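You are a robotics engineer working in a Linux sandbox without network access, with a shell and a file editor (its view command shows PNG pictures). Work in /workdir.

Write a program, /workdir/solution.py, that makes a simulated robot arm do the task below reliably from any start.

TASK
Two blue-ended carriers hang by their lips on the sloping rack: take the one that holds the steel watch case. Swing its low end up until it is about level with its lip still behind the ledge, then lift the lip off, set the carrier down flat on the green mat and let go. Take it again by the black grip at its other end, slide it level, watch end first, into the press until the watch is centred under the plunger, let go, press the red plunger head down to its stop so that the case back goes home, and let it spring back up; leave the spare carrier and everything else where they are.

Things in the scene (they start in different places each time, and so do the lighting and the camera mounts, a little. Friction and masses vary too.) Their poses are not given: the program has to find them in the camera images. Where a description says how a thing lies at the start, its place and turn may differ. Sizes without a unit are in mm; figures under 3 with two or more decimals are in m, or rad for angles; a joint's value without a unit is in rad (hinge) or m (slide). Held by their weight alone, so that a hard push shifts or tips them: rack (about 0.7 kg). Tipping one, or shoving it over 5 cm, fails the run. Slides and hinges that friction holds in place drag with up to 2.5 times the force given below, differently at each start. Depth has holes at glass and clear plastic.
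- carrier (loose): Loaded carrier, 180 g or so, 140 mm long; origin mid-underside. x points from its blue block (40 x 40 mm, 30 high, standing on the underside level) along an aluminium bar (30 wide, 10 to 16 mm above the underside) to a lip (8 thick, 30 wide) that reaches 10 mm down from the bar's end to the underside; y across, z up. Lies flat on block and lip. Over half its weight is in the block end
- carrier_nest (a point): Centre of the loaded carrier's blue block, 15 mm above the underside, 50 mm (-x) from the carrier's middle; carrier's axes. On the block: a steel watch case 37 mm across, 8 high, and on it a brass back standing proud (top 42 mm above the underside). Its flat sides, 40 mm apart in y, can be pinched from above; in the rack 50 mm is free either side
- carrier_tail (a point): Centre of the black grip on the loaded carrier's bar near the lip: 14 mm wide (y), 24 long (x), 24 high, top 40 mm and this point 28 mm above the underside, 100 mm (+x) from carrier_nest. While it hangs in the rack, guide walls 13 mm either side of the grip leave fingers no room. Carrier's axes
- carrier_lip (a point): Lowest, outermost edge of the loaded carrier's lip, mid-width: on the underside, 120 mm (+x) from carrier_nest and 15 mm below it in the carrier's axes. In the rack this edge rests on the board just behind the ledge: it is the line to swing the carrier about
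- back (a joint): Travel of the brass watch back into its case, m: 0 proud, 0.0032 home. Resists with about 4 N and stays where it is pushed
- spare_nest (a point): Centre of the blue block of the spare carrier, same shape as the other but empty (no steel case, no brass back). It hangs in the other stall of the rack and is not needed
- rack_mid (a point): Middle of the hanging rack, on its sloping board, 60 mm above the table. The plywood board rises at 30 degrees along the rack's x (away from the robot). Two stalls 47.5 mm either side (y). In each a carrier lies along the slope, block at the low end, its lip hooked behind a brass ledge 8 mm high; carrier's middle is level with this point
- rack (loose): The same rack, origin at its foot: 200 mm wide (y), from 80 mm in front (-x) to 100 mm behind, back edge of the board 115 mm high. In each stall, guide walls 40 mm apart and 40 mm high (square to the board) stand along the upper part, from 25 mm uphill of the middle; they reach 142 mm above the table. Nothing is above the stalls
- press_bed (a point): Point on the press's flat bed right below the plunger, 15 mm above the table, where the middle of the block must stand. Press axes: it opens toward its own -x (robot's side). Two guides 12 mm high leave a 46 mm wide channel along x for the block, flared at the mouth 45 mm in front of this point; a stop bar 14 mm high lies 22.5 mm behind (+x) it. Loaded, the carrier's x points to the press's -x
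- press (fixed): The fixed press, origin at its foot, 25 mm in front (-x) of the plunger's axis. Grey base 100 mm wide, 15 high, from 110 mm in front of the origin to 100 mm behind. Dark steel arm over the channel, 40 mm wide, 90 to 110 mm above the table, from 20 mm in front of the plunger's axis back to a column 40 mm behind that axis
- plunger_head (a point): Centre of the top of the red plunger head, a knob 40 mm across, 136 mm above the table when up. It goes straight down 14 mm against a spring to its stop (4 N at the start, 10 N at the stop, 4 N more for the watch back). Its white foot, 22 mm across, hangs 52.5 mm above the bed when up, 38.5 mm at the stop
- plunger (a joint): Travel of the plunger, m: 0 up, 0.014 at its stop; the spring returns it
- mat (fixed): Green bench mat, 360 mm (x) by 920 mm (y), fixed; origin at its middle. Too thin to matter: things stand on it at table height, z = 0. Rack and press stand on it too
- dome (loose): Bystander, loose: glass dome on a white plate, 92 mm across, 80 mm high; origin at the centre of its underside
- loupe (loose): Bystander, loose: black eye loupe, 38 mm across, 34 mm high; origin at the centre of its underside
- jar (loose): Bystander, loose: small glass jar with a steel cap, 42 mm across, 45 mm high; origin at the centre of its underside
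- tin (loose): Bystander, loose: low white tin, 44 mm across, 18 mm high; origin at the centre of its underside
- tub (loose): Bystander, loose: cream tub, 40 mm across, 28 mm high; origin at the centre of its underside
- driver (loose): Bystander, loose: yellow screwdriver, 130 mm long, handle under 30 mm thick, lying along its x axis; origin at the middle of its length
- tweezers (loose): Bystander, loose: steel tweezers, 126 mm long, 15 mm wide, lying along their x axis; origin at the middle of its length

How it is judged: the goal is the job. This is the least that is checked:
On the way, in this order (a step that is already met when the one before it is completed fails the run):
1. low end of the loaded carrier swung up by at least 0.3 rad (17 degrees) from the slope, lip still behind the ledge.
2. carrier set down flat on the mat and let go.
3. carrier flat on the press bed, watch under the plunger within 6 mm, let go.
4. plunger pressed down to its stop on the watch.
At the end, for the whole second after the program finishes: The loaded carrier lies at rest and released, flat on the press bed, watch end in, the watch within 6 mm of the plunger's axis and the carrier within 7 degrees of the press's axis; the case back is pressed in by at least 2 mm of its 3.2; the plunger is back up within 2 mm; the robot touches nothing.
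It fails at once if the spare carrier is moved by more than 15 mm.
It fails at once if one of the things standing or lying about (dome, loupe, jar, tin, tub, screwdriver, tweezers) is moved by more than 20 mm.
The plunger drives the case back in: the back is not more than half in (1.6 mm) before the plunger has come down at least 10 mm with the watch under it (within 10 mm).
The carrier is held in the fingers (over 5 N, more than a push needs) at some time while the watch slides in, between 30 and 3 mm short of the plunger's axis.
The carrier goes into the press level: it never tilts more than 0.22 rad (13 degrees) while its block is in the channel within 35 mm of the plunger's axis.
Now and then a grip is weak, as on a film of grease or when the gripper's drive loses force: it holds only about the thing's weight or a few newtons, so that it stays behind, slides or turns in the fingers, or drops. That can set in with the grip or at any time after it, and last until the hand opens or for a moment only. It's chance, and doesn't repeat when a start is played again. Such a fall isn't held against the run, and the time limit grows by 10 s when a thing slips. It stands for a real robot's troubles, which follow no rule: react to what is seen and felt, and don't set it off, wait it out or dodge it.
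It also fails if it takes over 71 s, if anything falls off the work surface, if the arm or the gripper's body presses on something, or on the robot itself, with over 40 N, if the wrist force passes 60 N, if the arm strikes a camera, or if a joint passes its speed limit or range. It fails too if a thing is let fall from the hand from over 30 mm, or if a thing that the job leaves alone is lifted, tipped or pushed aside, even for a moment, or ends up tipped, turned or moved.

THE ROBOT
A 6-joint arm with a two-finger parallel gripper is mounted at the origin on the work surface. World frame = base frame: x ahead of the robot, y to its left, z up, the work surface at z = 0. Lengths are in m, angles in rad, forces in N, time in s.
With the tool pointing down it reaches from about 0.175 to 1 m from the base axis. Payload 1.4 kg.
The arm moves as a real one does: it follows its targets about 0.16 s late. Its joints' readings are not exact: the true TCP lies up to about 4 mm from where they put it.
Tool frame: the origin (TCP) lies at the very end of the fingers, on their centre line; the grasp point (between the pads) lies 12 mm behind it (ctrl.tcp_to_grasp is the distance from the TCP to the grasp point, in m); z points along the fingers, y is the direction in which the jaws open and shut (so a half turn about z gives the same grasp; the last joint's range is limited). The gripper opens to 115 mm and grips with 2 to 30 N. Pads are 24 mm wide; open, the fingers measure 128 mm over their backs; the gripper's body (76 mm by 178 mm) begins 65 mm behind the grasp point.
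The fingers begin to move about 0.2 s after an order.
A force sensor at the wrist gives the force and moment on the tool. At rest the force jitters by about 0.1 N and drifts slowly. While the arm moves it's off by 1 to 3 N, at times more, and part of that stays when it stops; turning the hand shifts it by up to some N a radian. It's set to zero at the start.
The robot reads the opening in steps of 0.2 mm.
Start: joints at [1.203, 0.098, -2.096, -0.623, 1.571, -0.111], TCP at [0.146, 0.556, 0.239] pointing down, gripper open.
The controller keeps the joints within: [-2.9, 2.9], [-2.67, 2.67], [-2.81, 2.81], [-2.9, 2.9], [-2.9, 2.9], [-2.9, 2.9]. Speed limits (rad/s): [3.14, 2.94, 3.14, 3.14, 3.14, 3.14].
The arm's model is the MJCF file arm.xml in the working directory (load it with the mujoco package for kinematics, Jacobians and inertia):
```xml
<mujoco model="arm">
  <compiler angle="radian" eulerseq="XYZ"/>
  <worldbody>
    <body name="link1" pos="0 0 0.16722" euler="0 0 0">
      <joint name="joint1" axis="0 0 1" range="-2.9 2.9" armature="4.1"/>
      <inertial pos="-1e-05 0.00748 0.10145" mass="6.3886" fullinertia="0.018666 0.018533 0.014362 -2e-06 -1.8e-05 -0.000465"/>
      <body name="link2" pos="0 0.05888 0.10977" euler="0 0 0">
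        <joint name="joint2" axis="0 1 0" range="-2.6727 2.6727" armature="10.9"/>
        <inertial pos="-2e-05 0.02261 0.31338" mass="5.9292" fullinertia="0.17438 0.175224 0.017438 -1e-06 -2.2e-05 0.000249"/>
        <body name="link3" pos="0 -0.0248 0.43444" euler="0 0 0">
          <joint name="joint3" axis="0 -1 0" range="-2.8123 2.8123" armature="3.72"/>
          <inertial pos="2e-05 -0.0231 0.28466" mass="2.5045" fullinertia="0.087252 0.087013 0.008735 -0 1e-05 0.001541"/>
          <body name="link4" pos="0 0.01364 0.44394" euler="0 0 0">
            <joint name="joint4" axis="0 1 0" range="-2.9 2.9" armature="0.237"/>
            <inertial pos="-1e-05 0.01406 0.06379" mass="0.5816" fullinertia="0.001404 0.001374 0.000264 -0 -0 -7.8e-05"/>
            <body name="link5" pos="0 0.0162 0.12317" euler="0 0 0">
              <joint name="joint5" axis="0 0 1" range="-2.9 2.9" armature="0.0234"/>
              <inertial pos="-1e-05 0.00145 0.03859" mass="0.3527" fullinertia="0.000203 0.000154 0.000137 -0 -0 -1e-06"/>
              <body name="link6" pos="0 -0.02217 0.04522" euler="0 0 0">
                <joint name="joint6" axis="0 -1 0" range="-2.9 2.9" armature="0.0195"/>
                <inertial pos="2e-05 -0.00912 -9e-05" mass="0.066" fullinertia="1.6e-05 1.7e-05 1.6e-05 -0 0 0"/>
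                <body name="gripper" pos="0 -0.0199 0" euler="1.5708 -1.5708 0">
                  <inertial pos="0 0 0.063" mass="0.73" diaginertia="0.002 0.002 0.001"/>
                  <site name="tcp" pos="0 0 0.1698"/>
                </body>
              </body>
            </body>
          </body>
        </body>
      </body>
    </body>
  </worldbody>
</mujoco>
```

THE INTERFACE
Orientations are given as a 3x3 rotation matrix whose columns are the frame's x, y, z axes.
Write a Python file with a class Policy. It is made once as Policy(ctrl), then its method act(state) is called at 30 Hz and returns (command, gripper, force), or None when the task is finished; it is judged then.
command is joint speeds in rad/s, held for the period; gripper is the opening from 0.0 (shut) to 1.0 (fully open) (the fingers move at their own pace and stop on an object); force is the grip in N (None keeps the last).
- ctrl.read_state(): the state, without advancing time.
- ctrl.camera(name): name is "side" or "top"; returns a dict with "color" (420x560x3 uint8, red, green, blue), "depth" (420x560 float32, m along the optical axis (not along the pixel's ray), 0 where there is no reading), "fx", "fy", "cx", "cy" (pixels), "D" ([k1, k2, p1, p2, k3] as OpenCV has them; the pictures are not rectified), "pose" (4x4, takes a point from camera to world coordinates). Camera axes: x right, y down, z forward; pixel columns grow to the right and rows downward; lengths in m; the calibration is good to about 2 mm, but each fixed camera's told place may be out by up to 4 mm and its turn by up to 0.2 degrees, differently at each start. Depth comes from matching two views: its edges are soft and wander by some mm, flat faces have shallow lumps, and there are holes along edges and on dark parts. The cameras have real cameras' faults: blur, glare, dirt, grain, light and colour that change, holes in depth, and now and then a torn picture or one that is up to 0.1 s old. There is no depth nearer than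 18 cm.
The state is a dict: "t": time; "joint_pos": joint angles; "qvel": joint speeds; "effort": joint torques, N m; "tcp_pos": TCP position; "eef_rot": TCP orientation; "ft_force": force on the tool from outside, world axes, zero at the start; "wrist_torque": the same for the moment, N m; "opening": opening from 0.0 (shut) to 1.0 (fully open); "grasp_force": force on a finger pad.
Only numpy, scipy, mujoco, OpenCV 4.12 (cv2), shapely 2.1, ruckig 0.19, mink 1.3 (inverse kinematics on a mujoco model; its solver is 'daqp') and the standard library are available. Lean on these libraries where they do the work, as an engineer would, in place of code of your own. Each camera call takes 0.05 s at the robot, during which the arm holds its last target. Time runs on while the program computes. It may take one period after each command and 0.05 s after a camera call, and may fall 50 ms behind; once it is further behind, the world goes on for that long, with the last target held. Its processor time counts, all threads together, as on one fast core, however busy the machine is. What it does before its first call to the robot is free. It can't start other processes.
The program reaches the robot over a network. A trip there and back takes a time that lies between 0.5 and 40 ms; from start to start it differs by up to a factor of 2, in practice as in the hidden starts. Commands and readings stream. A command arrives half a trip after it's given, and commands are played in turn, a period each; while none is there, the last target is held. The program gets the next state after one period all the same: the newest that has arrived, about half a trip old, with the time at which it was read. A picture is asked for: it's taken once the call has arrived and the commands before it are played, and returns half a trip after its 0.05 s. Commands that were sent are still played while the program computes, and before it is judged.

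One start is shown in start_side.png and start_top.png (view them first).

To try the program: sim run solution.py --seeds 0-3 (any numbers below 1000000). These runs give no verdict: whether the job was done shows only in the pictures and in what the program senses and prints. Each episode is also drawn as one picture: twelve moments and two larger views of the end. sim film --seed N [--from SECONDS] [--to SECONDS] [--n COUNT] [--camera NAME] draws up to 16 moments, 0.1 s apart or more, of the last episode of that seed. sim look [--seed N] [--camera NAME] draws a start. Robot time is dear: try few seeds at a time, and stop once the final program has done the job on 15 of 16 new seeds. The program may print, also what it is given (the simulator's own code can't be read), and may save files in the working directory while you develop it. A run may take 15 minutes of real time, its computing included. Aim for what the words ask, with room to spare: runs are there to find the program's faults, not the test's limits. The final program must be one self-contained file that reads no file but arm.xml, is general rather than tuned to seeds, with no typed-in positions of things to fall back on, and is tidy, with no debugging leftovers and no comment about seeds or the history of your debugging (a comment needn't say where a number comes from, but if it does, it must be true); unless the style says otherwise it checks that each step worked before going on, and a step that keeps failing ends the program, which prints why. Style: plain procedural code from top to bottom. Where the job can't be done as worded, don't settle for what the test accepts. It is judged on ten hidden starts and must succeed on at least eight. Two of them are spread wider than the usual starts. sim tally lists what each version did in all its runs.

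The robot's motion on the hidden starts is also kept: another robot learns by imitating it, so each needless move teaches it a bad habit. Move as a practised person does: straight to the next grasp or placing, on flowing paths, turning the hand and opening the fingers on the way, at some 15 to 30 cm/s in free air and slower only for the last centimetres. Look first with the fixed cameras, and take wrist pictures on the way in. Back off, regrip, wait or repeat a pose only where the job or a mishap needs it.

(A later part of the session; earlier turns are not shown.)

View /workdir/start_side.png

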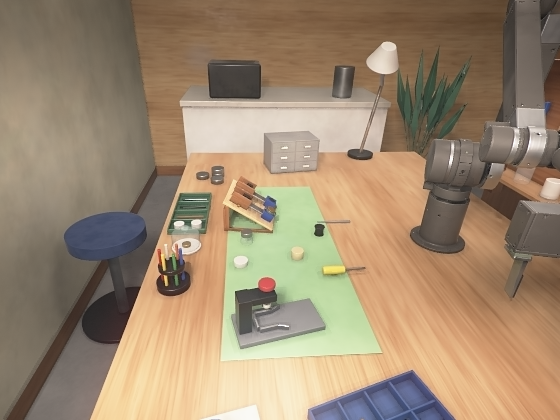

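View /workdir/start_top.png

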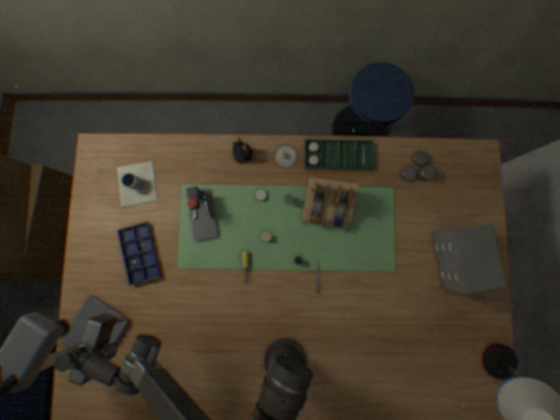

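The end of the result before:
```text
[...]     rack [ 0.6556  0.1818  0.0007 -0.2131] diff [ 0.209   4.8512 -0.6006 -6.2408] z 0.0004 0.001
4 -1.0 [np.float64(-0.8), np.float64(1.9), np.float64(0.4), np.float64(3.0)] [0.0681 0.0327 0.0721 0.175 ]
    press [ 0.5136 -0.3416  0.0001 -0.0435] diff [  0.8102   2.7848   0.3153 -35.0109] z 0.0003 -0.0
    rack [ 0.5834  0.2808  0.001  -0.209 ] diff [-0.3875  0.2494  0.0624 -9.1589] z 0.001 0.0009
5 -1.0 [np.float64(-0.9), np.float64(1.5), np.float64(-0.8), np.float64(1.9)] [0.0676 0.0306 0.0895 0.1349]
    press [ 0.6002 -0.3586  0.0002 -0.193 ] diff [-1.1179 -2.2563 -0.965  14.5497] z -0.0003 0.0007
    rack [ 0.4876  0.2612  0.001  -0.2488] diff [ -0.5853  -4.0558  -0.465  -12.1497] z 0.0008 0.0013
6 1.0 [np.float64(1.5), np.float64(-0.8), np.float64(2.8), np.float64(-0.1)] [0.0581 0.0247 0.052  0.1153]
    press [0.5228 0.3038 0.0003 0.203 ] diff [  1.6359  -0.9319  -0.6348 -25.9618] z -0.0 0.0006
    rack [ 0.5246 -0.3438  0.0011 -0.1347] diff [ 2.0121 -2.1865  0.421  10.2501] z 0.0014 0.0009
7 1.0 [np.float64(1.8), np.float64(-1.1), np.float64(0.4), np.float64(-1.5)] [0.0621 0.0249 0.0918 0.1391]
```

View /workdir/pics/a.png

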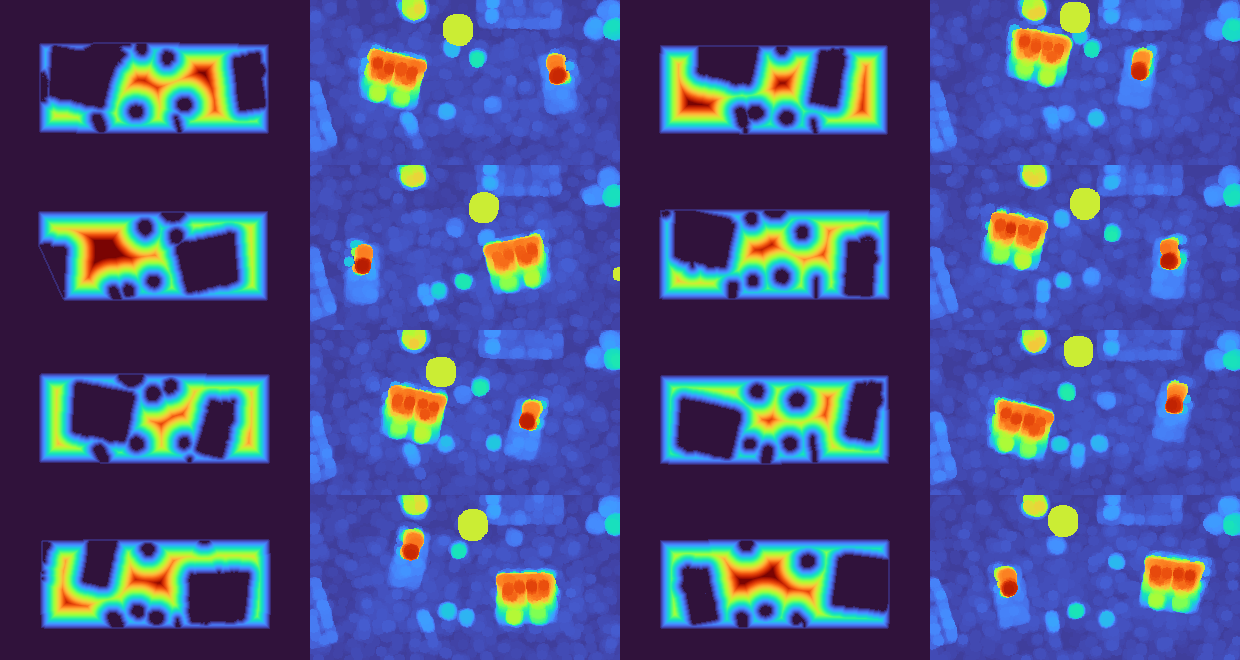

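```bash
cd /workdir; cat > p2_move.py <<'E'


# ---------------------------------------------------------------- planning

FINGERS = np.array([[0, y, 0] for y in (-40, -20, 0, 20, 40)]) * MM
BODY = np.array([[x, y, 76] for x in (-38, 0, 38) for y in np.linspace(-89, 89, 9)]) * MM
CARRIER = np.array([[x, y, 0] for x in np.linspace(-20, 120, 8) for y in (-20, 0, 20)]) * MM
BLOCK_GRASP = np.array([0, 0, 9]) * MM          # the TCP in the carrier's frame
TAIL_GRASP = np.array([100, 0, 22]) * MM
WRIST_RANGE = 2.75
PRESS_ENTRY = -85 * MM                          # where the block comes down in front of the plunger


def footprint(outline, x, y, yaw):
    """World points of an outline for arrays of places and turns."""
    c, s = np.cos(yaw)[..., None], np.sin(yaw)[..., None]
    return np.stack([x[..., None] + c * outline[:, 0] - s * outline[:, 1],
                     y[..., None] + s * outline[:, 0] + c * outline[:, 1]], axis=-1)


def wrist_angle(x, y, yaw):
    """The last joint's angle with the tool pointing down."""
    return np.arctan2(y, x) - np.arcsin(0.064 / np.hypot(x, y)) - yaw


def over_things(bench, start, end, outline, gap=0.018):
    """Waypoints from start to end on the lowest arch that keeps the outline clear of things."""
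    s = np.linspace(0, 1, 31)
    poses = start + s[:, None] * (end - start)
    radius = np.hypot(poses[:, 0], poses[:, 1])
    bow = max(0.0, min(0.38, radius[0], radius[-1]) - radius.min())
    poses[:, :2] *= (1 + bow * np.sin(np.pi * s) / radius)[:, None]
    below = bench.height[cell_of(footprint(outline, poses[:, 0], poses[:, 1], poses[:, 3]))]
    need = np.maximum((below - outline[:, 2]).max(1) + gap, poses[:, 2])
    for i in range(len(s)):
        for j in range(i + 2, len(s)):
            poses[i:j + 1, 2] = np.maximum(poses[i:j + 1, 2], np.linspace(need[i], need[j], j - i + 1))
    return [*poses, end]


def held_outline(grasp, flip):
    """Hand and carrier in the hand's frame; flip is whether the hand's x opposes the carrier's."""
    return np.vstack([FINGERS, BODY, (CARRIER - grasp) * [-1 if flip else 1, 1, 1]])


def hand_at(carrier, grasp, turns):
    """The TCP's pose for a grasp of the carrier, the hand turned by so many half turns."""
    pose = shifted(carrier, *grasp)
    return np.r_[pose[:3], pose[3] + turns * np.pi, -pose[4] if turns % 2 else pose[4]]


def plan_set_down(bench, start, press, hand_yaws):
    """Choose the place on the mat, and the hand's turns, that make the least travel.

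    start is the carrier's pose and hand_yaws the turns that the hand may have there. Returns the
    hand's turn at the start and the carrier's pose on the mat, its yaw counted on from the start's.
    """
    x, y, turn = (a.ravel() for a in np.meshgrid(MAP_X[::3, 0], MAP_Y[0, ::3], np.radians(np.arange(-225, 226, 15))))
    keep = np.minimum(bench.clear, bench.inset + 0.02)[cell_of(np.c_[x, y])] > 0.048
    x, y, turn = x[keep], y[keep], turn[keep]
    yaw = start[3] + turn
    spine = cell_of(footprint(np.array([[d, 0] for d in np.linspace(0, 0.105, 6)]), x, y, yaw))
    room = np.minimum(bench.clear, bench.inset + 0.02)[spine].min(1)
    keep = room > 0.048
    x, y, turn, yaw, room = x[keep], y[keep], turn[keep], yaw[keep], room[keep]
    body = np.vstack([BODY * [1.2, 1.1, 1] + [d, 0, 0] for d in (0, TAIL_X / 2, TAIL_X)])
    headroom = bench.height[cell_of(footprint(body, x, y, yaw))].max(1, initial=0) < 0.07
    tail_x, tail_y = x + TAIL_X * np.cos(yaw), y + TAIL_X * np.sin(yaw)
    entry, home = shifted(press, PRESS_ENTRY - TAIL_X), shifted(press, -TAIL_X)
    second_turn = wrap(press[3] + np.pi - yaw)
    travel = (np.hypot(x - start[0], y - start[1]) + 1.5 * np.hypot(tail_x - entry[0], tail_y - entry[1])
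              + 0.08 * np.abs(turn) + 0.12 * np.abs(second_turn) + 12 * np.maximum(0.075 - room, 0))
    best = np.inf, None, None
    for hand_yaw, surcharge in hand_yaws:
        for regrasp in (0, -np.pi, np.pi):
            down, up = hand_yaw + turn, hand_yaw + turn + regrasp
            wrist = np.abs([wrist_angle(x, y, down), wrist_angle(tail_x, tail_y, up),
                            wrist_angle(*entry[:2], up + second_turn), wrist_angle(*home[:2], up + second_turn)]).max(0)
            cost = np.where(headroom & (wrist < WRIST_RANGE), travel + surcharge + 0.3 * abs(regrasp), np.inf)
            if cost.min(initial=np.inf) < best[0]:
                k = cost.argmin()
                best = cost[k], hand_yaw, np.array([x[k], y[k], 0, yaw[k], 0])
    if best[1] is None:
        raise Failed("there is no free place on the mat")
    return best[1:]


def plan_tail_grasp(carrier, press, hand_yaw):
    """The half turns of the hand for the tail grasp, and the carrier's pose in the press."""
    loaded = np.r_[press[:2], BED_Z, carrier[3] + wrap(press[3] + np.pi - carrier[3]), 0]
    nearest = round((hand_yaw - carrier[3]) / np.pi)
    for turns in nearest + np.array([0, 1, -1, 2, -2]):
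        hands = [hand_at(c, TAIL_GRASP, turns) for c in (carrier, shifted(loaded, -PRESS_ENTRY), loaded)]
        if all(abs(wrist_angle(h[0], h[1], h[3])) < WRIST_RANGE + 0.07 for h in hands):
            return turns, loaded
    raise Failed("the wrist can't turn far enough to bring the carrier into the press")


# ---------------------------------------------------------------- moving

FAST, NEAR, CREEP = 0.28, 0.08, 0.02            # m/s
TURN_RATE = 1.6                                 # rad/s
MAX_OPENING = 115 * MM
GRIP = 30.0


def make_robot(ctrl):
    model = mujoco.MjModel.from_xml_path("arm.xml")
    return SimpleNamespace(ctrl=ctrl, model=model, data=mujoco.MjData(model), state=None, q=None, pose=None,
                           width=MAX_OPENING, history=[])


def joints_for(robot, pose):
    """Newton's method from the last joint target."""
    model, data, jacobian = robot.model, robot.data, np.zeros((6, 6))
    goal = rotation(pose) * [1, -1, -1]
    data.qpos[:] = robot.q
    for _ in range(3):
        mujoco.mj_kinematics(model, data)
        mujoco.mj_comPos(model, data)
        mujoco.mj_jacSite(model, data, jacobian[:3], jacobian[3:], 0)
        turn = Rotation.from_matrix(goal @ data.site_xmat[0].reshape(3, 3).T).as_rotvec()
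        data.qpos += np.linalg.solve(jacobian, np.r_[pose[:3] - data.site_xpos[0], turn])
    return data.qpos.copy()


def step(robot, pose):
    """Command a TCP pose for one period."""
    speeds = (joints_for(robot, pose) - robot.q) / DT
    speeds /= max(1.0, np.abs(speeds).max() / 2.6)
    robot.q, robot.pose = robot.q + speeds * DT, np.array(pose)
    yield speeds, robot.width / MAX_OPENING, GRIP
    robot.history.append(robot.state)


def wait(robot, seconds):
    for _ in range(round(seconds / DT)):
        yield from step(robot, robot.pose)


def trajectory(start, legs, blend=0.45):
    """Poses, one per period, through legs of (pose, speed), with corners and ends smoothed."""
    poses = np.array([start] + [pose for pose, _ in legs])
    moves = np.diff(poses, axis=0)
    spans = np.maximum(np.linalg.norm(moves[:, :3], axis=1) / [speed for _, speed in legs],
                       np.abs(moves[:, 3:]).max(1) / TURN_RATE)
    times = np.r_[0, np.cumsum(spans + 1e-6)]
    window = np.hanning(2 * round(blend / DT / 2) + 3)[1:-1]
    ticks = np.arange(1 - len(window), times[-1] / DT + len(window)) * DT
    return np.array([np.convolve(np.interp(ticks, times, column), window / window.sum(), "valid")
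                     for column in poses.T]).T[1:]


def move(robot, legs, until=None, blend=0.45):
    """Follow the legs; returns True if until() came true and ended the move early."""
    for pose in trajectory(robot.pose, legs, blend):
        yield from step(robot, pose)
        if until and until():
            return True
    return False


def felt(robot, key="ft_force", count=3):
    return np.mean([state[key] for state in robot.history[-count:]], axis=0)


def gap(robot):
    return robot.state["opening"] * MAX_OPENING


def close_on(robot, width):
    robot.width = 0.0
    for _ in range(45):
        yield from step(robot, robot.pose)
        if felt(robot, "grasp_force") > 20:
            break
    yield from wait(robot, 0.1)
    return abs(gap(robot) - width) < 3 * MM


def open_to(robot, width):
    held = gap(robot)
    robot.width = width
    for _ in range(45):
        yield from step(robot, robot.pose)
        if gap(robot) > held + 8 * MM:
            return
    raise Failed("the gripper doesn't open")


# ---------------------------------------------------------------- the job

def do_job(robot):
    top, side = look(robot.ctrl, "top", 5), look(robot.ctrl, "side", 3)
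    bench = map_bench(top)
    press = find_press(top, side, bench)
    rack, loaded_side = find_rack(top, side, bench)
    hanging = hanging_pose(rack, loaded_side)
    options = [(hanging[3] + k * np.pi, 0.04 * abs(hanging[3] + k * np.pi - robot.pose[3])) for k in (-1, 0, 1)
               if abs(wrist_angle(*hanging[:2], hanging[3] + k * np.pi)) < WRIST_RANGE - 0.15]
    hand_yaw, spot = plan_set_down(bench, hanging, press, options)
    turns = round((hand_yaw - hanging[3]) / np.pi)
    print('press', press, 'rack', rack, loaded_side, 'turns', turns, 'spot', spot)

    mark(robot, 'approach')
    grasp = hand_at(hanging, BLOCK_GRASP, turns)
    robot.width = 70 * MM
    arch = over_things(bench, robot.pose, shifted(grasp, z=0.10), np.vstack([FINGERS, BODY]), 0.03)
    yield from move(robot, [(p, FAST) for p in arch] + [(shifted(grasp, z=0.035), 0.2), (grasp, NEAR)])
    mark(robot, 'close')
    print((yield from close_on(robot, 40 * MM)))
    mark(robot, 'swing')
    lip = shifted(hanging, LIP_X)
    legs = []
    for s in np.linspace(0, 1, 11)[1:]:
        level = shifted(np.r_[shifted(lip, 1.5 * MM * s, 0, 1.5 * MM * s)[:4], SLOPE * (1 - s)], -LIP_X)
        legs.append((hand_at(level, BLOCK_GRASP, turns), 0.07))
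    yield from move(robot, legs, blend=0.3)
    mark(robot, 'lift')
    off = robot.pose + 0.02 * UP
    yield from move(robot, [(off, NEAR)])
    yield from wait(robot, 0.5)
    mark(robot, 'carry')
    down = hand_at(spot, BLOCK_GRASP, turns)
    arch = over_things(bench, off, down + 0.04 * UP, held_outline(BLOCK_GRASP, turns % 2))
    yield from move(robot, [(p, FAST) for p in arch] + [(down + 0.010 * UP, 0.12)])
    yield from wait(robot, 0.3)
    mark(robot, 'touch')
    zero = felt(robot)
    print((yield from move(robot, [(down - 0.008 * UP, 0.012)], lambda: (robot.state['ft_force'] - zero)[2] > 3, 0.2)))
    yield from wait(robot, 0.4)
    mark(robot, 'open')
    yield from open_to(robot, 60 * MM)
    turns, loaded = plan_tail_grasp(spot, press, robot.pose[3])
    tail = hand_at(spot, TAIL_GRASP, turns)
    mark(robot, 'totail')
    if abs(tail[3] - robot.pose[3]) > 1:
        yield from move(robot, [(robot.pose + 0.07 * UP, 0.2), (tail + 0.06 * UP, FAST), (tail, NEAR)])
    else:
        yield from move(robot, [(tail, 0.18)])
    mark(robot, 'close')
    print((yield from close_on(robot, 14 * MM)))
    mark(robot, 'lift2')
    entry = hand_at(shifted(loaded, -PRESS_ENTRY), TAIL_GRASP, turns)
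    yield from move(robot, [(tail + 0.03 * UP, 0.12)])
    yield from wait(robot, 0.5)
    mark(robot, 'carry2')
    arch = over_things(bench, robot.pose, entry + 0.025 * UP, held_outline(TAIL_GRASP, turns % 2))
    yield from move(robot, [(p, FAST) for p in arch] + [(entry + 0.012 * UP, 0.12)])
    yield from wait(robot, 0.3)
    mark(robot, 'touch2')
    zero = felt(robot)
    print((yield from move(robot, [(entry - 0.004 * UP, 0.012)], lambda: (robot.state['ft_force'] - zero)[2] > 2, 0.2)))
    yield from wait(robot, 0.3)
    mark(robot, 'slide')
    rise = (robot.state['tcp_pos'][2] + 0.004 - entry[2]) * UP
    axis = rotation(press)[:, 0]
    at = lambda d: hand_at(shifted(loaded, -d), TAIL_GRASP, turns) + rise
    print((yield from move(robot, [(at(PRESS_ENTRY), 0.05), (at(-0.012), 0.04), (at(0.014), 0.012)], lambda: (robot.state['ft_force'] - zero) @ axis < -7, 0.3)))
    yield from wait(robot, 0.4)
    mark(robot, 'open')
    yield from open_to(robot, 40 * MM)
    mark(robot, 'tohead')
    head = np.r_[press[:2], HEAD_Z, robot.pose[3], 0]
    yield from move(robot, [(robot.pose + 0.06 * UP, 0.2)])
    robot.width = 0.0
    corner = np.r_[shifted(press, -0.06)[:2], HEAD_Z + 0.03, head[3:]]
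    yield from move(robot, [(corner, FAST), (head + 0.03 * UP, 0.2), (head + 0.01 * UP, NEAR)])
    yield from wait(robot, 0.3)
    mark(robot, 'press')
    zero = felt(robot)
    print((yield from move(robot, [(head - 0.024 * UP, 0.008)], lambda: (robot.state['ft_force'] - zero)[2] > 20, 0.2)))
    yield from wait(robot, 0.4)
    mark(robot, 'up')
    yield from move(robot, [(head + 0.005 * UP, 0.03), (head + 0.04 * UP, 0.1)])


class Policy:
    def __init__(self, ctrl):
        self.robot = make_robot(ctrl)
        self.job = do_job(self.robot)

    def act(self, state):
        robot = self.robot
        robot.state = state
        if robot.q is None:
            axis = state["eef_rot"][:, 0]
            robot.q = np.array(state["joint_pos"])
            robot.pose = np.r_[state["tcp_pos"], np.arctan2(axis[1], axis[0]), 0]
        try:
            return next(self.job, None)
        except Failed as reason:
            print("Stopped:", reason)
            return None
E
cat > dev.py <<'E'

# ---- dev logger
import pickle as _pk, time as _tm
np.set_printoptions(precision=4,suppress=True,linewidth=150)
_L={'rows':[],'marks':[],'cams':[]}
def mark(robot,n): _L['marks'].append((n,len(_L['rows'])))
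_P=Policy
class _C:
    def __init__(s,c): s.c=c; s.tcp_to_grasp=c.tcp_to_grasp
    def read_state(s): return s.c.read_state()
    def camera(s,n):
        r=s.c.camera(n); _L['cams'].append((len(_L['rows']),n,r)); return r
class Policy(_P):
    def __init__(s,c): super().__init__(_C(c)); s.fn='logs/%d.pkl'%_tm.time_ns(); print('LOG',s.fn)
    def act(s,st):
        try: r=super().act(st)
        except Exception:
            _pk.dump(_L,open(s.fn,'wb')); raise
        _L['rows'].append(dict(st,pose=s.robot.pose.copy(),q=s.robot.q.copy(),width=s.robot.width))
        if r is None or st['t']>69 and 'd' not in _L:
            _L['d']=1; _pk.dump(_L,open(s.fn,'wb'))
        return r
E
cat > go.sh <<'E'
#!/bin/bash
# usage: go.sh seeds [extra files]
mkdir -p logs; S=$1; shift
cat p1_see.py p2_move.py dev.py "$@" > try.py
sim run try.py --seeds $S | tee last.txt
awk '/^seed/{s=$2; sub(":","",s)} /LOG/{system("mv " $2 " logs/s" s ".pkl")}' last.txt
E
chmod +x go.sh; time ./go.sh 1-2
```

```text
seed 1: stopped at 9.67 s: the force at the wrist passed 60 N (9.67 s, 0.21 s of it while the program computed)
  peaks (forces smoothed over 0.04 s; joint_speed as a share of its limit): {'wrist_N': 61.53, 'joint_speed': 0.28}
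  printed:
    LOG logs/1799215095597834437.pkl
    press [ 0.4958  0.4043 -0.     -0.0326  0.    ] rack [ 0.4923 -0.2142  0.      0.2228  0.    ] -1.0 turns 0 spot [0.48   0.208  0.     2.3172 0.    ]
    True
seed 2: ran (30.02 s, 0.13 s of it while the program computed)
  peaks (forces smoothed over 0.04 s; joint_speed as a share of its limit): {'wrist_N': 40.38, 'joint_speed': 0.45}
  printed:
    LOG logs/1799215095597110669.pkl
    press [ 0.5309 -0.2538  0.     -0.2502  0.    ] rack [ 0.5463  0.2057  0.     -0.2076  0.    ] -1.0 turns 0 spot [ 0.516  -0.008   0.     -2.8256  0.    ]
    True
    True
    True
    True
    True
    True
seed 1 drawn, picture: /workdir/pics/film_10_1.png
seed 2 drawn, picture: /workdir/pics/film_10_2.png
2 run
mv: cannot stat 'logs/1799215095597834437.pkl': No such file or directory

real	0m44.176s
user	0m0.065s
sys	0m0.041s
```

```bash
cd /workdir; cat > plot.py <<'E'
import pickle,sys,numpy as np,cv2
from scipy.spatial.transform import Rotation
def plot(seed,t0=0,t1=99,out='pics/plot.png'):
    L=pickle.load(open(f'logs/s{seed}.pkl','rb')); R=L['rows']; g=lambda k:np.array([r[k] for r in R])
    t=g('t'); rot=g('eef_rot'); m=(t>=t0)&(t<=t1)
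    tool=lambda v:np.einsum('nji,nj->ni',rot,v)
    pan=[('F tool xy, world z',np.c_[tool(g('ft_force'))[:,:2],g('ft_force')[:,2]],10),('M tool',tool(g('wrist_torque')),.8),('tcp-cmd mm',(g('tcp_pos')-g('pose')[:,:3])*1e3,6),('z mm',np.c_[g('tcp_pos')[:,2],g('pose')[:,2]]*1e3,None),('open mm,grip',np.c_[g('opening')*115,g('grasp_force')],None)]
    W,H=1800,260; im=np.full((H*len(pan),W,3),255,np.uint8); T=t[m]; X=lambda a:(60+(a-T[0])/(T[-1]-T[0])*(W-70)).astype(int)
    for i,(n,v,lim) in enumerate(pan):
        v=v[m]; lo,hi=v.min(),v.max()
        if lim: lo,hi=max(lo,-lim),min(hi,lim*(2.5 if i==0 else 1))
        Y=lambda a:(i*H+H-10-(np.clip(a,lo,hi)-lo)/(hi-lo+1e-9)*(H-25)).astype(int)
        st=10**np.floor(np.log10((hi-lo+1e-6)/2)); st*=2 if (hi-lo)/st>10 else 1
        for k in np.arange(np.ceil(lo/st)*st,hi,st):
            y=int(Y(np.array(k))); cv2.line(im,(60,y),(W,y),(220,)*3); cv2.putText(im,'%.3g'%round(k,4),(2,y+4),0,.45,(0,0,0))
        for j in range(v.shape[1]): cv2.polylines(im,[np.c_[X(T),Y(v[:,j])].astype(np.int32)],False,[(0,0,220),(0,150,0),(220,0,0)][j],1,cv2.LINE_AA)
        cv2.putText(im,n,(70,i*H+32),0,.6,(0,0,0)); cv2.line(im,(0,i*H),(W,i*H),(0,0,0))
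    for s in np.arange(np.ceil(T[0]),T[-1]): cv2.putText(im,'%d'%s,(int(X(s)),H*len(pan)-2),0,.45,(0,0,0))
    for n,k in L['marks']:
        k=min(k,len(t)-1)
        if m[k]: x=int(X(t[k])); cv2.line(im,(x,0),(x,H*5),(150,150,150)); cv2.putText(im,n,(x+2,12),0,.45,(0,0,0))
    cv2.imwrite(out,im)
plot(sys.argv[1],*map(float,sys.argv[2:4]))
E
python plot.py 2
```

View /workdir/pics/plot.png

View /workdir/pics/film_10_1.png

View /workdir/pics/film_10_2.png

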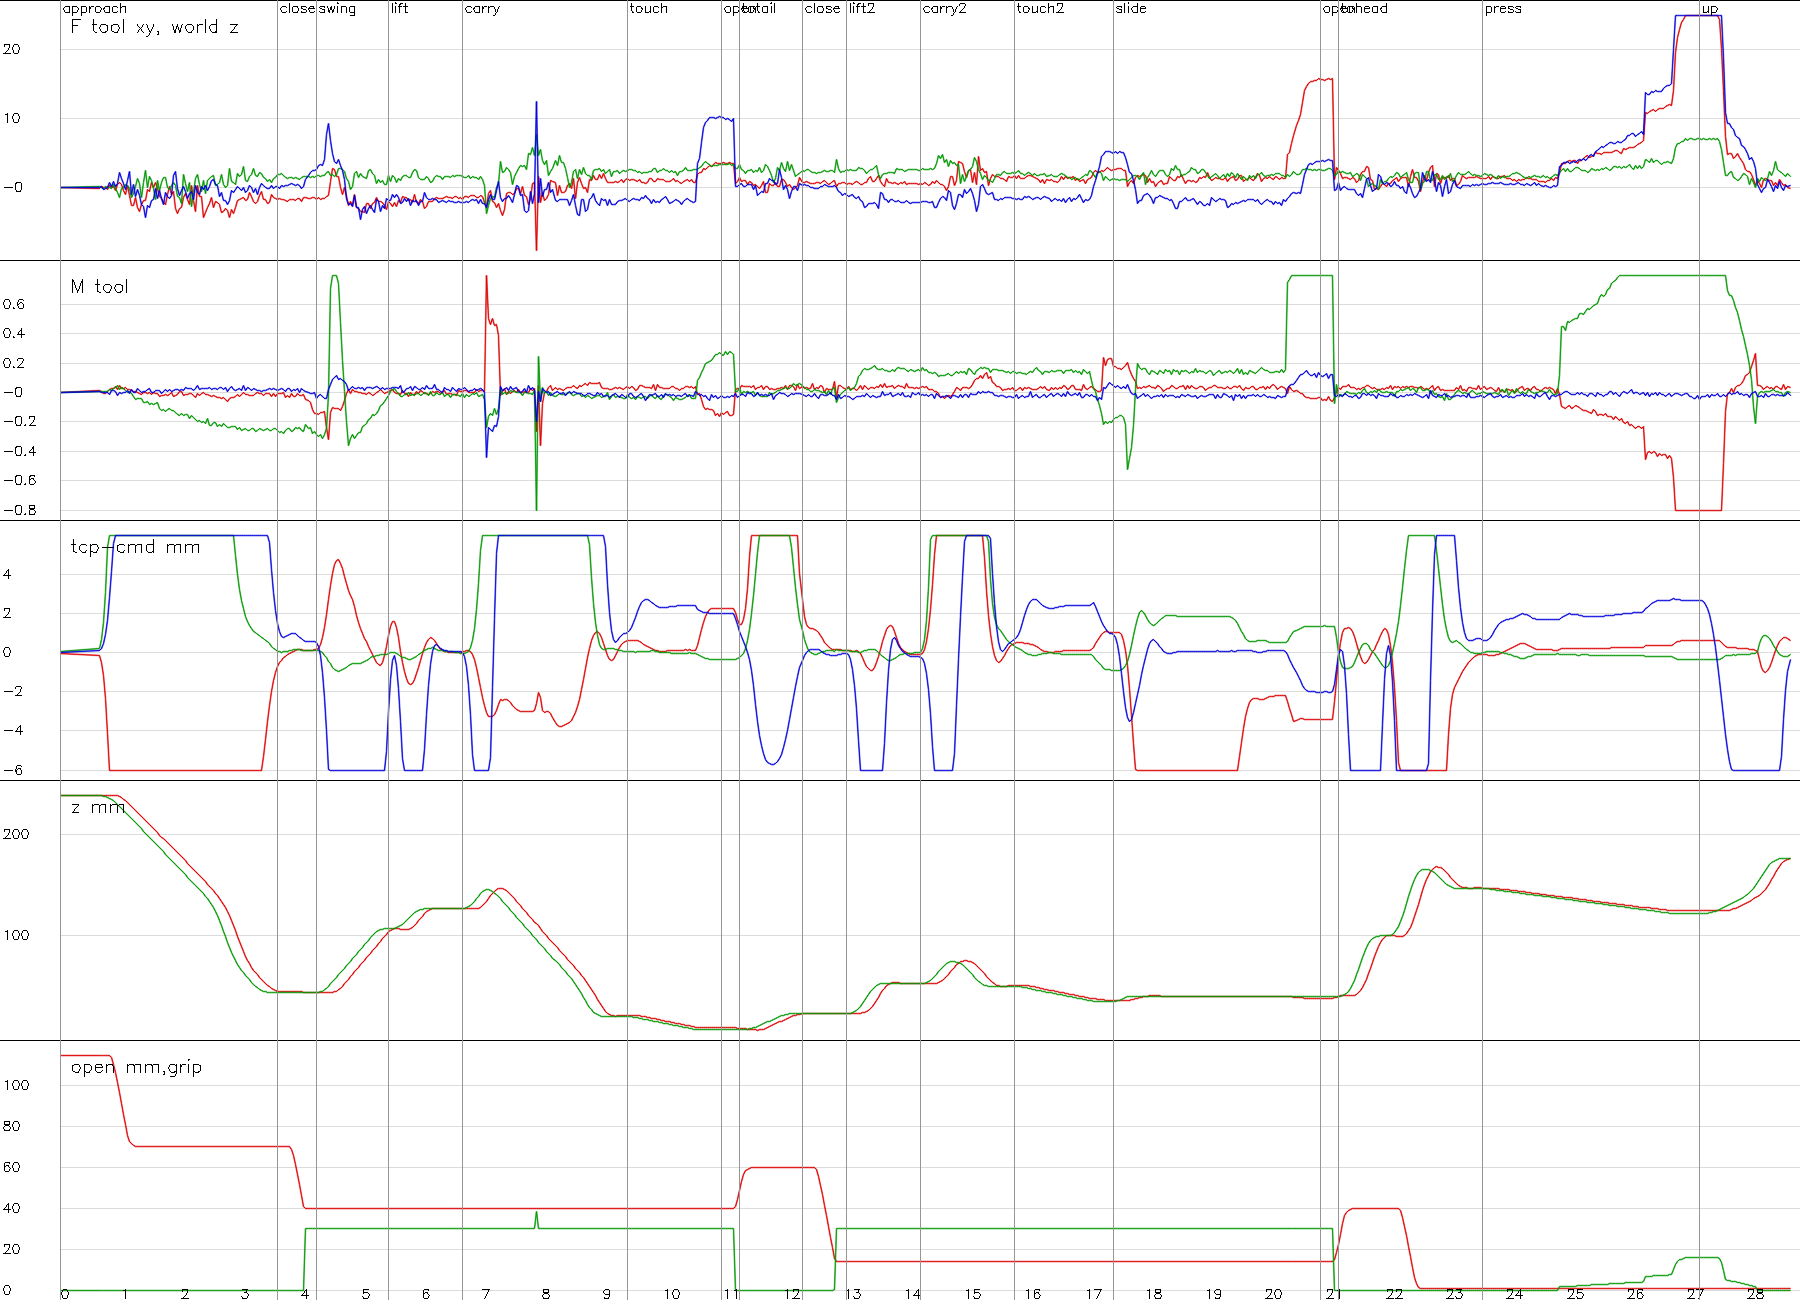

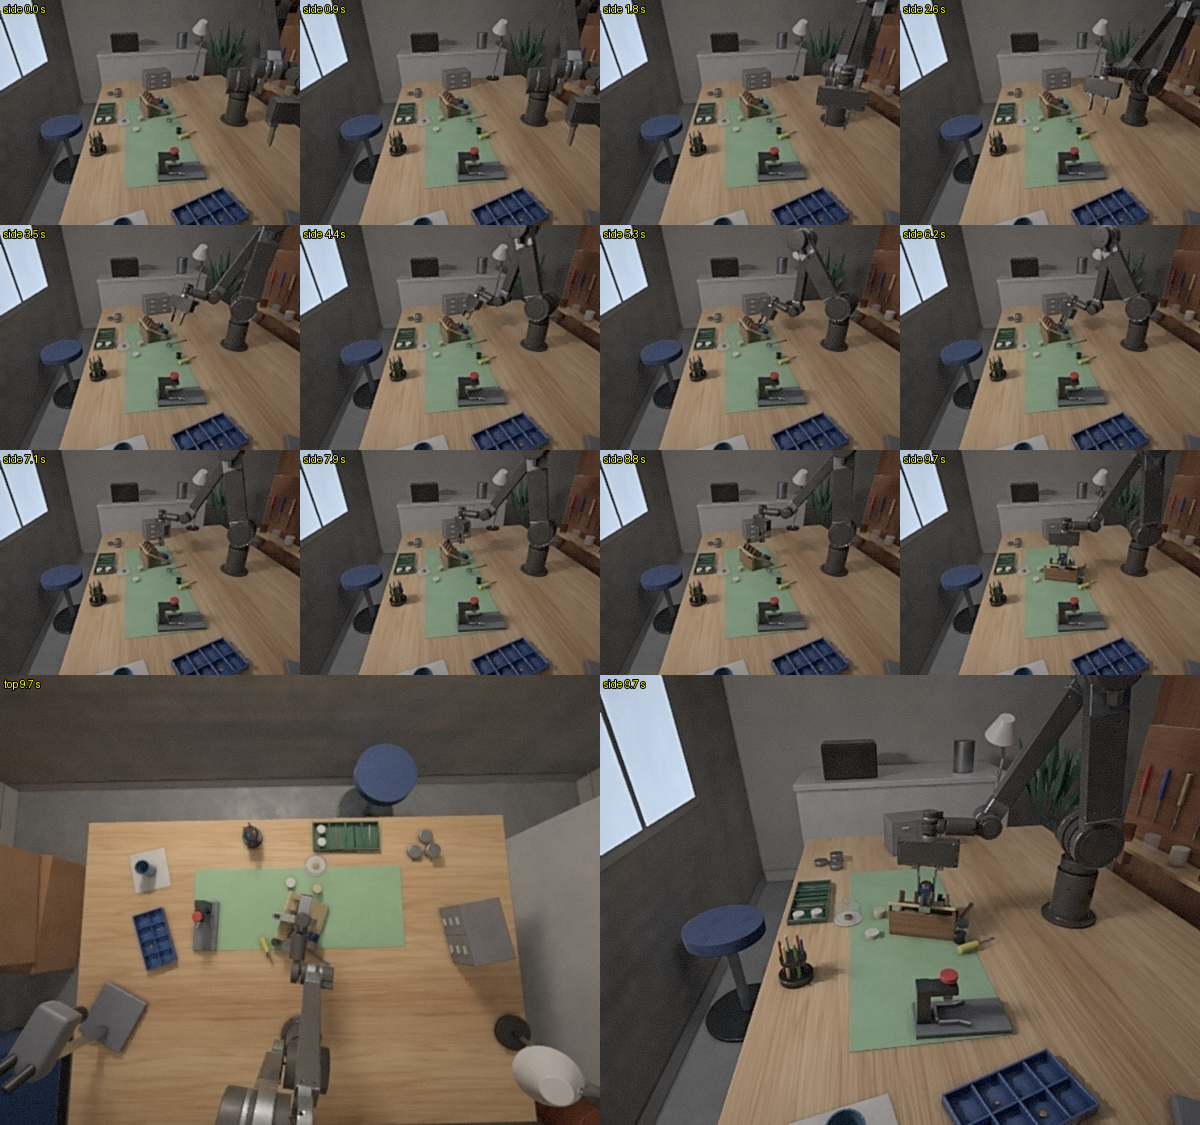

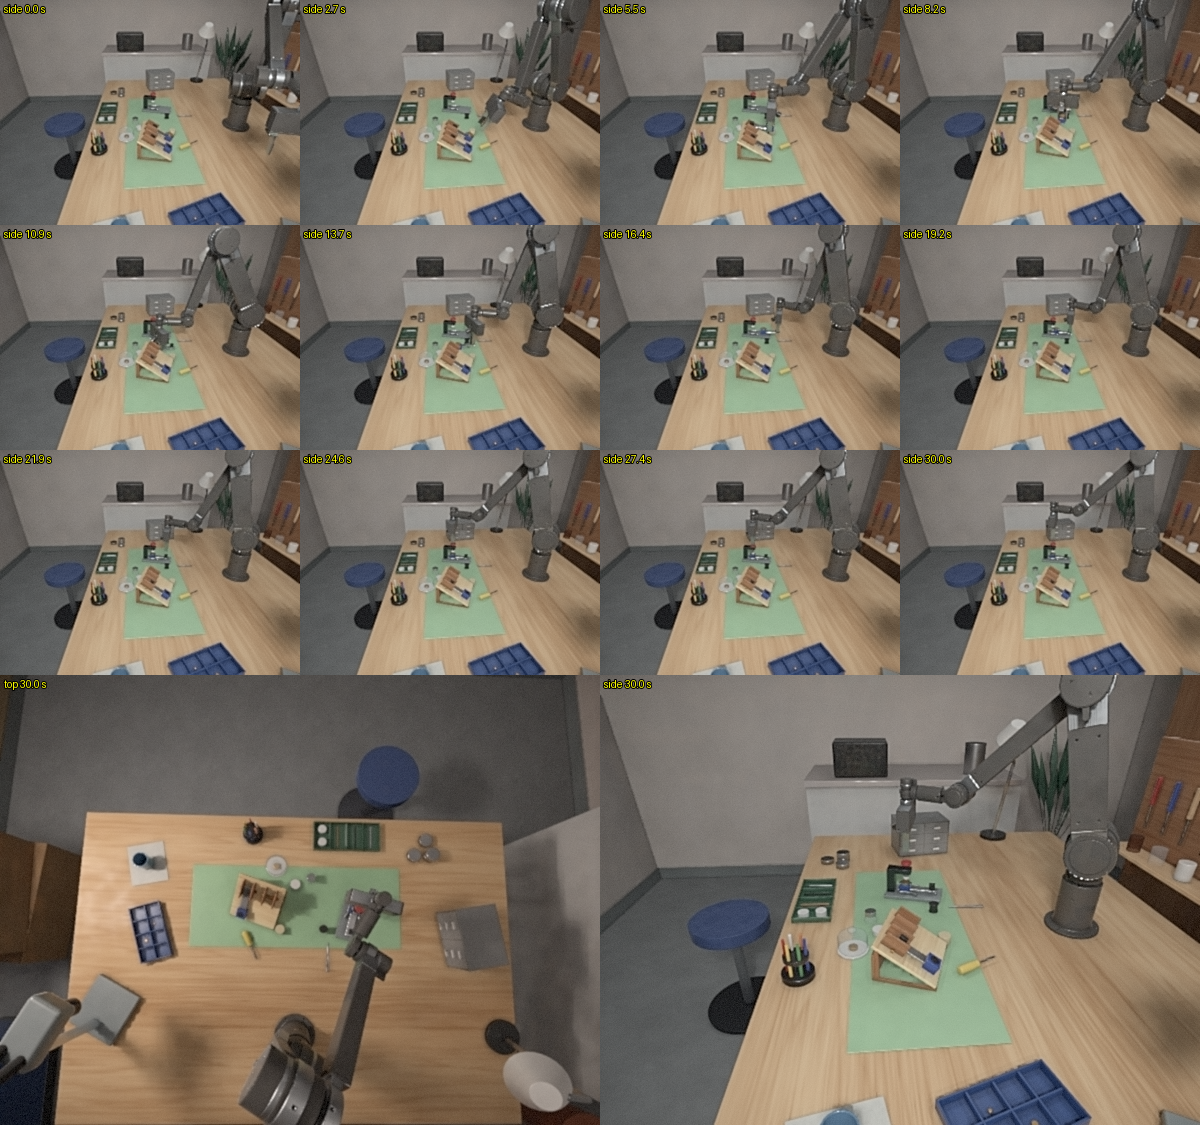

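```bash
cd /workdir; sim film --seed 2 --from 6.9 --to 8.4 --n 12 --camera top; cat > an.py <<'E'
import pickle,sys,numpy as np
np.set_printoptions(precision=3,suppress=True,linewidth=170)
L=pickle.load(open('logs/s2.pkl','rb')); R=L['rows']; g=lambda k:np.array([r[k] for r in R])
t=g('t'); q=g('q'); m=g('joint_pos'); print(np.unique(np.diff(t).round(3)),L['marks'])
n=L['marks'][6][1] if 0 else len(t)
v=np.gradient(q,axis=0)*30; a=np.gradient(v,axis=0)*30
F=np.linalg.norm(g('ft_force'),axis=1)<6
for j in range(6):
    best=None
    for d in range(3,9):
        A=np.c_[np.roll(v[:,j],d),np.roll(a[:,j],d),np.ones(n)][F][30:]; b=(m[:,j]-np.roll(q[:,j],d))[F][30:]
        c=np.linalg.lstsq(A,b,rcond=None)[0]; r=np.std(A@c-b)
        if best is None or r<best[0]: best=r,d/30-c[0],c
    print(j,'lag %.4f res %.5f'%(best[1],best[0]),best[2]*1e3)
k0=L['marks'][2][1]
for k in range(k0-2,k0+42,2):
    r=R[k]; lip=r['tcp_pos']+r['eef_rot']@[.12,0,.009]
    if k==k0-2: l0=lip
    print(round(r['t'],2),(lip-l0)*1e3,np.degrees(np.arcsin(r['eef_rot'][2,0])).round(1),r['ft_force'],r['eef_rot'].T@r['wrist_torque'])
for r in R:
    if 7.7<r['t']<8.05: print(round(r['t'],2),r['tcp_pos'],r['pose'][3].round(2),r['joint_pos'],r['ft_force'],r['eef_rot'].T@r['wrist_torque'],r['grasp_force'])
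E
python an.py
```

```text
picture: /workdir/pics/part_0_2.png
[0.033 0.65 ] [('approach', 0), ('close', 90), ('swing', 109), ('lift', 145), ('carry', 182), ('touch', 264), ('open', 311), ('totail', 320), ('close', 351), ('lift2', 373), ('carry2', 410), ('touch2', 457), ('slide', 506), ('open', 609), ('tohead', 618), ('press', 690), ('up', 798)]
0 lag 0.1938 res 0.00033 [6.217 2.391 0.035]
1 lag 0.2010 res 0.00117 [32.305  1.499 -0.523]
2 lag 0.1943 res 0.00096 [38.984  2.352 -0.09 ]
3 lag 0.1952 res 0.00101 [38.106  3.971 -0.376]
4 lag 0.1958 res 0.00037 [37.533  4.108  0.075]
5 lag 0.1949 res 0.00041 [38.438  4.813 -0.009]
4.18 [0. 0. 0.] 30.1 [-3.47  -0.885  2.5  ] [-0.114 -0.282 -0.005]
4.25 [-0.008  0.007  0.001] 30.1 [-3.819 -0.978  2.621] [-0.144 -0.289 -0.039]
4.32 [-0.013 -0.002  0.005] 30.1 [-4.156 -0.775  3.292] [-0.139 -0.289 -0.015]
4.38 [-0.01   0.006  0.007] 30.1 [-4.39  -0.787  4.037] [-0.128 -0.288 -0.04 ]
4.45 [ 0.103 -0.014 -0.283] 29.9 [-7.012 -0.858  9.315] [-0.322 -0.012  0.022]
4.52 [ 0.505 -0.121 -1.64 ] 29.3 [-0.028 -1.88   4.98 ] [-0.1    1.103  0.088]
4.58 [ 0.911 -0.192 -3.286] 27.9 [-0.431 -1.774  3.417] [-0.106  0.904  0.116]
4.65 [ 0.919 -0.16  -3.757] 26.1 [-2.11  -2.337  3.104] [-0.123  0.479  0.097]
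4.72 [ 0.646 -0.074 -3.425] 24.1 [-0.953 -2.148  1.104] [-0.056  0.007  0.078]
4.78 [ 0.38   0.026 -3.004] 22.0 [-1.95  -0.52  -2.475] [ 0.021 -0.362  0.014]
4.85 [ 0.37  -0.04  -2.166] 19.9 [-1.778  0.217 -2.708] [ 0.019 -0.284  0.041]
4.92 [ 0.04 -0.18 -1.84] 17.8 [-2.557 -1.803 -2.896] [ 0.005 -0.295  0.029]
4.98 [-0.163 -0.262 -1.727] 15.6 [-2.685 -1.561 -4.61 ] [-0.003 -0.275  0.024]
5.05 [-0.13  -0.289 -1.493] 13.5 [-3.373 -0.764 -2.739] [-0.007 -0.228  0.016]
5.12 [-0.039 -0.283 -1.241] 11.3 [-2.236 -2.083 -3.055] [-0.001 -0.184  0.031]
5.18 [ 0.021 -0.294 -1.019] 9.2 [-2.174 -1.672 -3.176] [-0.019 -0.153  0.03 ]
5.25 [ 0.036 -0.311 -0.844] 7.1 [-1.42  -0.307 -1.78 ] [-0.001 -0.142  0.041]
5.32 [ 0.129 -0.342 -0.523] 5.0 [-1.793 -0.381 -3.547] [ 0.02  -0.091  0.022]
5.38 [ 0.632 -0.375  0.498] 3.1 [-2.507  0.091 -3.022] [-0.006 -0.06   0.023]
5.45 [ 1.573 -0.357  2.198] 1.8 [-2.287 -1.327 -1.848] [ 0.01  -0.019  0.027]
5.52 [ 2.223 -0.316  3.399] 1.1 [-2.993 -1.138 -1.061] [0.018 0.018 0.034]
5.58 [ 1.844 -0.36   3.008] 0.6 [-2.851 -0.108 -1.09 ] [-0.003  0.01   0.037]
7.72 [0.493 0.11  0.124] -1.42 [ 0.092  0.193 -2.354 -0.981  1.571  1.199] [-3.339 -0.346 -3.349] [ 0.009 -0.003  0.025] 29.99042272567749
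7.75 [0.494 0.106 0.122] -1.47 [ 0.085  0.199 -2.355 -0.988  1.571  1.245] [-2.911  0.145 -3.716] [0.002 0.003 0.002] 29.990352988243103
7.78 [0.495 0.103 0.12 ] -1.53 [ 0.077  0.205 -2.356 -0.995  1.571  1.291] [-5.508  0.658 -3.387] [ 0.001 -0.009  0.048] 29.990256428718567
7.82 [0.495 0.099 0.117] -1.58 [ 0.07   0.212 -2.357 -1.002  1.571  1.337] [-5.026  0.096 -0.56 ] [ 0.029 -0.006  0.022] 29.990379810333252
7.85 [0.496 0.095 0.115] -1.63 [ 0.063  0.218 -2.358 -1.009  1.571  1.383] [-5.454 -1.918 -2.395] [ 0.012 -0.016  0.032] 29.990019500255585
7.88 [0.497 0.092 0.113] -1.69 [ 0.055  0.224 -2.358 -1.016  1.571  1.429] [-4.357 -1.521 -0.828] [0.031 0.011 0.01 ] 29.993568898383955
7.92 [0.498 0.089 0.111] -1.74 [ 0.048  0.231 -2.359 -1.024  1.576  1.474] [-9.011  7.806 12.495] [-0.264 -1.713 -0.201] 38.495334142644424
7.95 [0.499 0.085 0.109] -1.79 [ 0.041  0.237 -2.359 -1.033  1.572  1.521] [-4.486 -2.015 -2.122] [0.05  0.243 0.006] 29.99080091714859
7.98 [0.5   0.081 0.107] -1.85 [ 0.034  0.243 -2.359 -1.038  1.571  1.567] [-5.578  1.915  1.314] [-0.362 -0.065 -0.059] 29.98887687921524
8.02 [0.5   0.077 0.104] -1.9 [ 0.026  0.25  -2.36  -1.043  1.571  1.613] [-3.925  0.878 -1.271] [-0.078  0.032  0.025] 29.989782571792603
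```

View /workdir/pics/part_0_2.png

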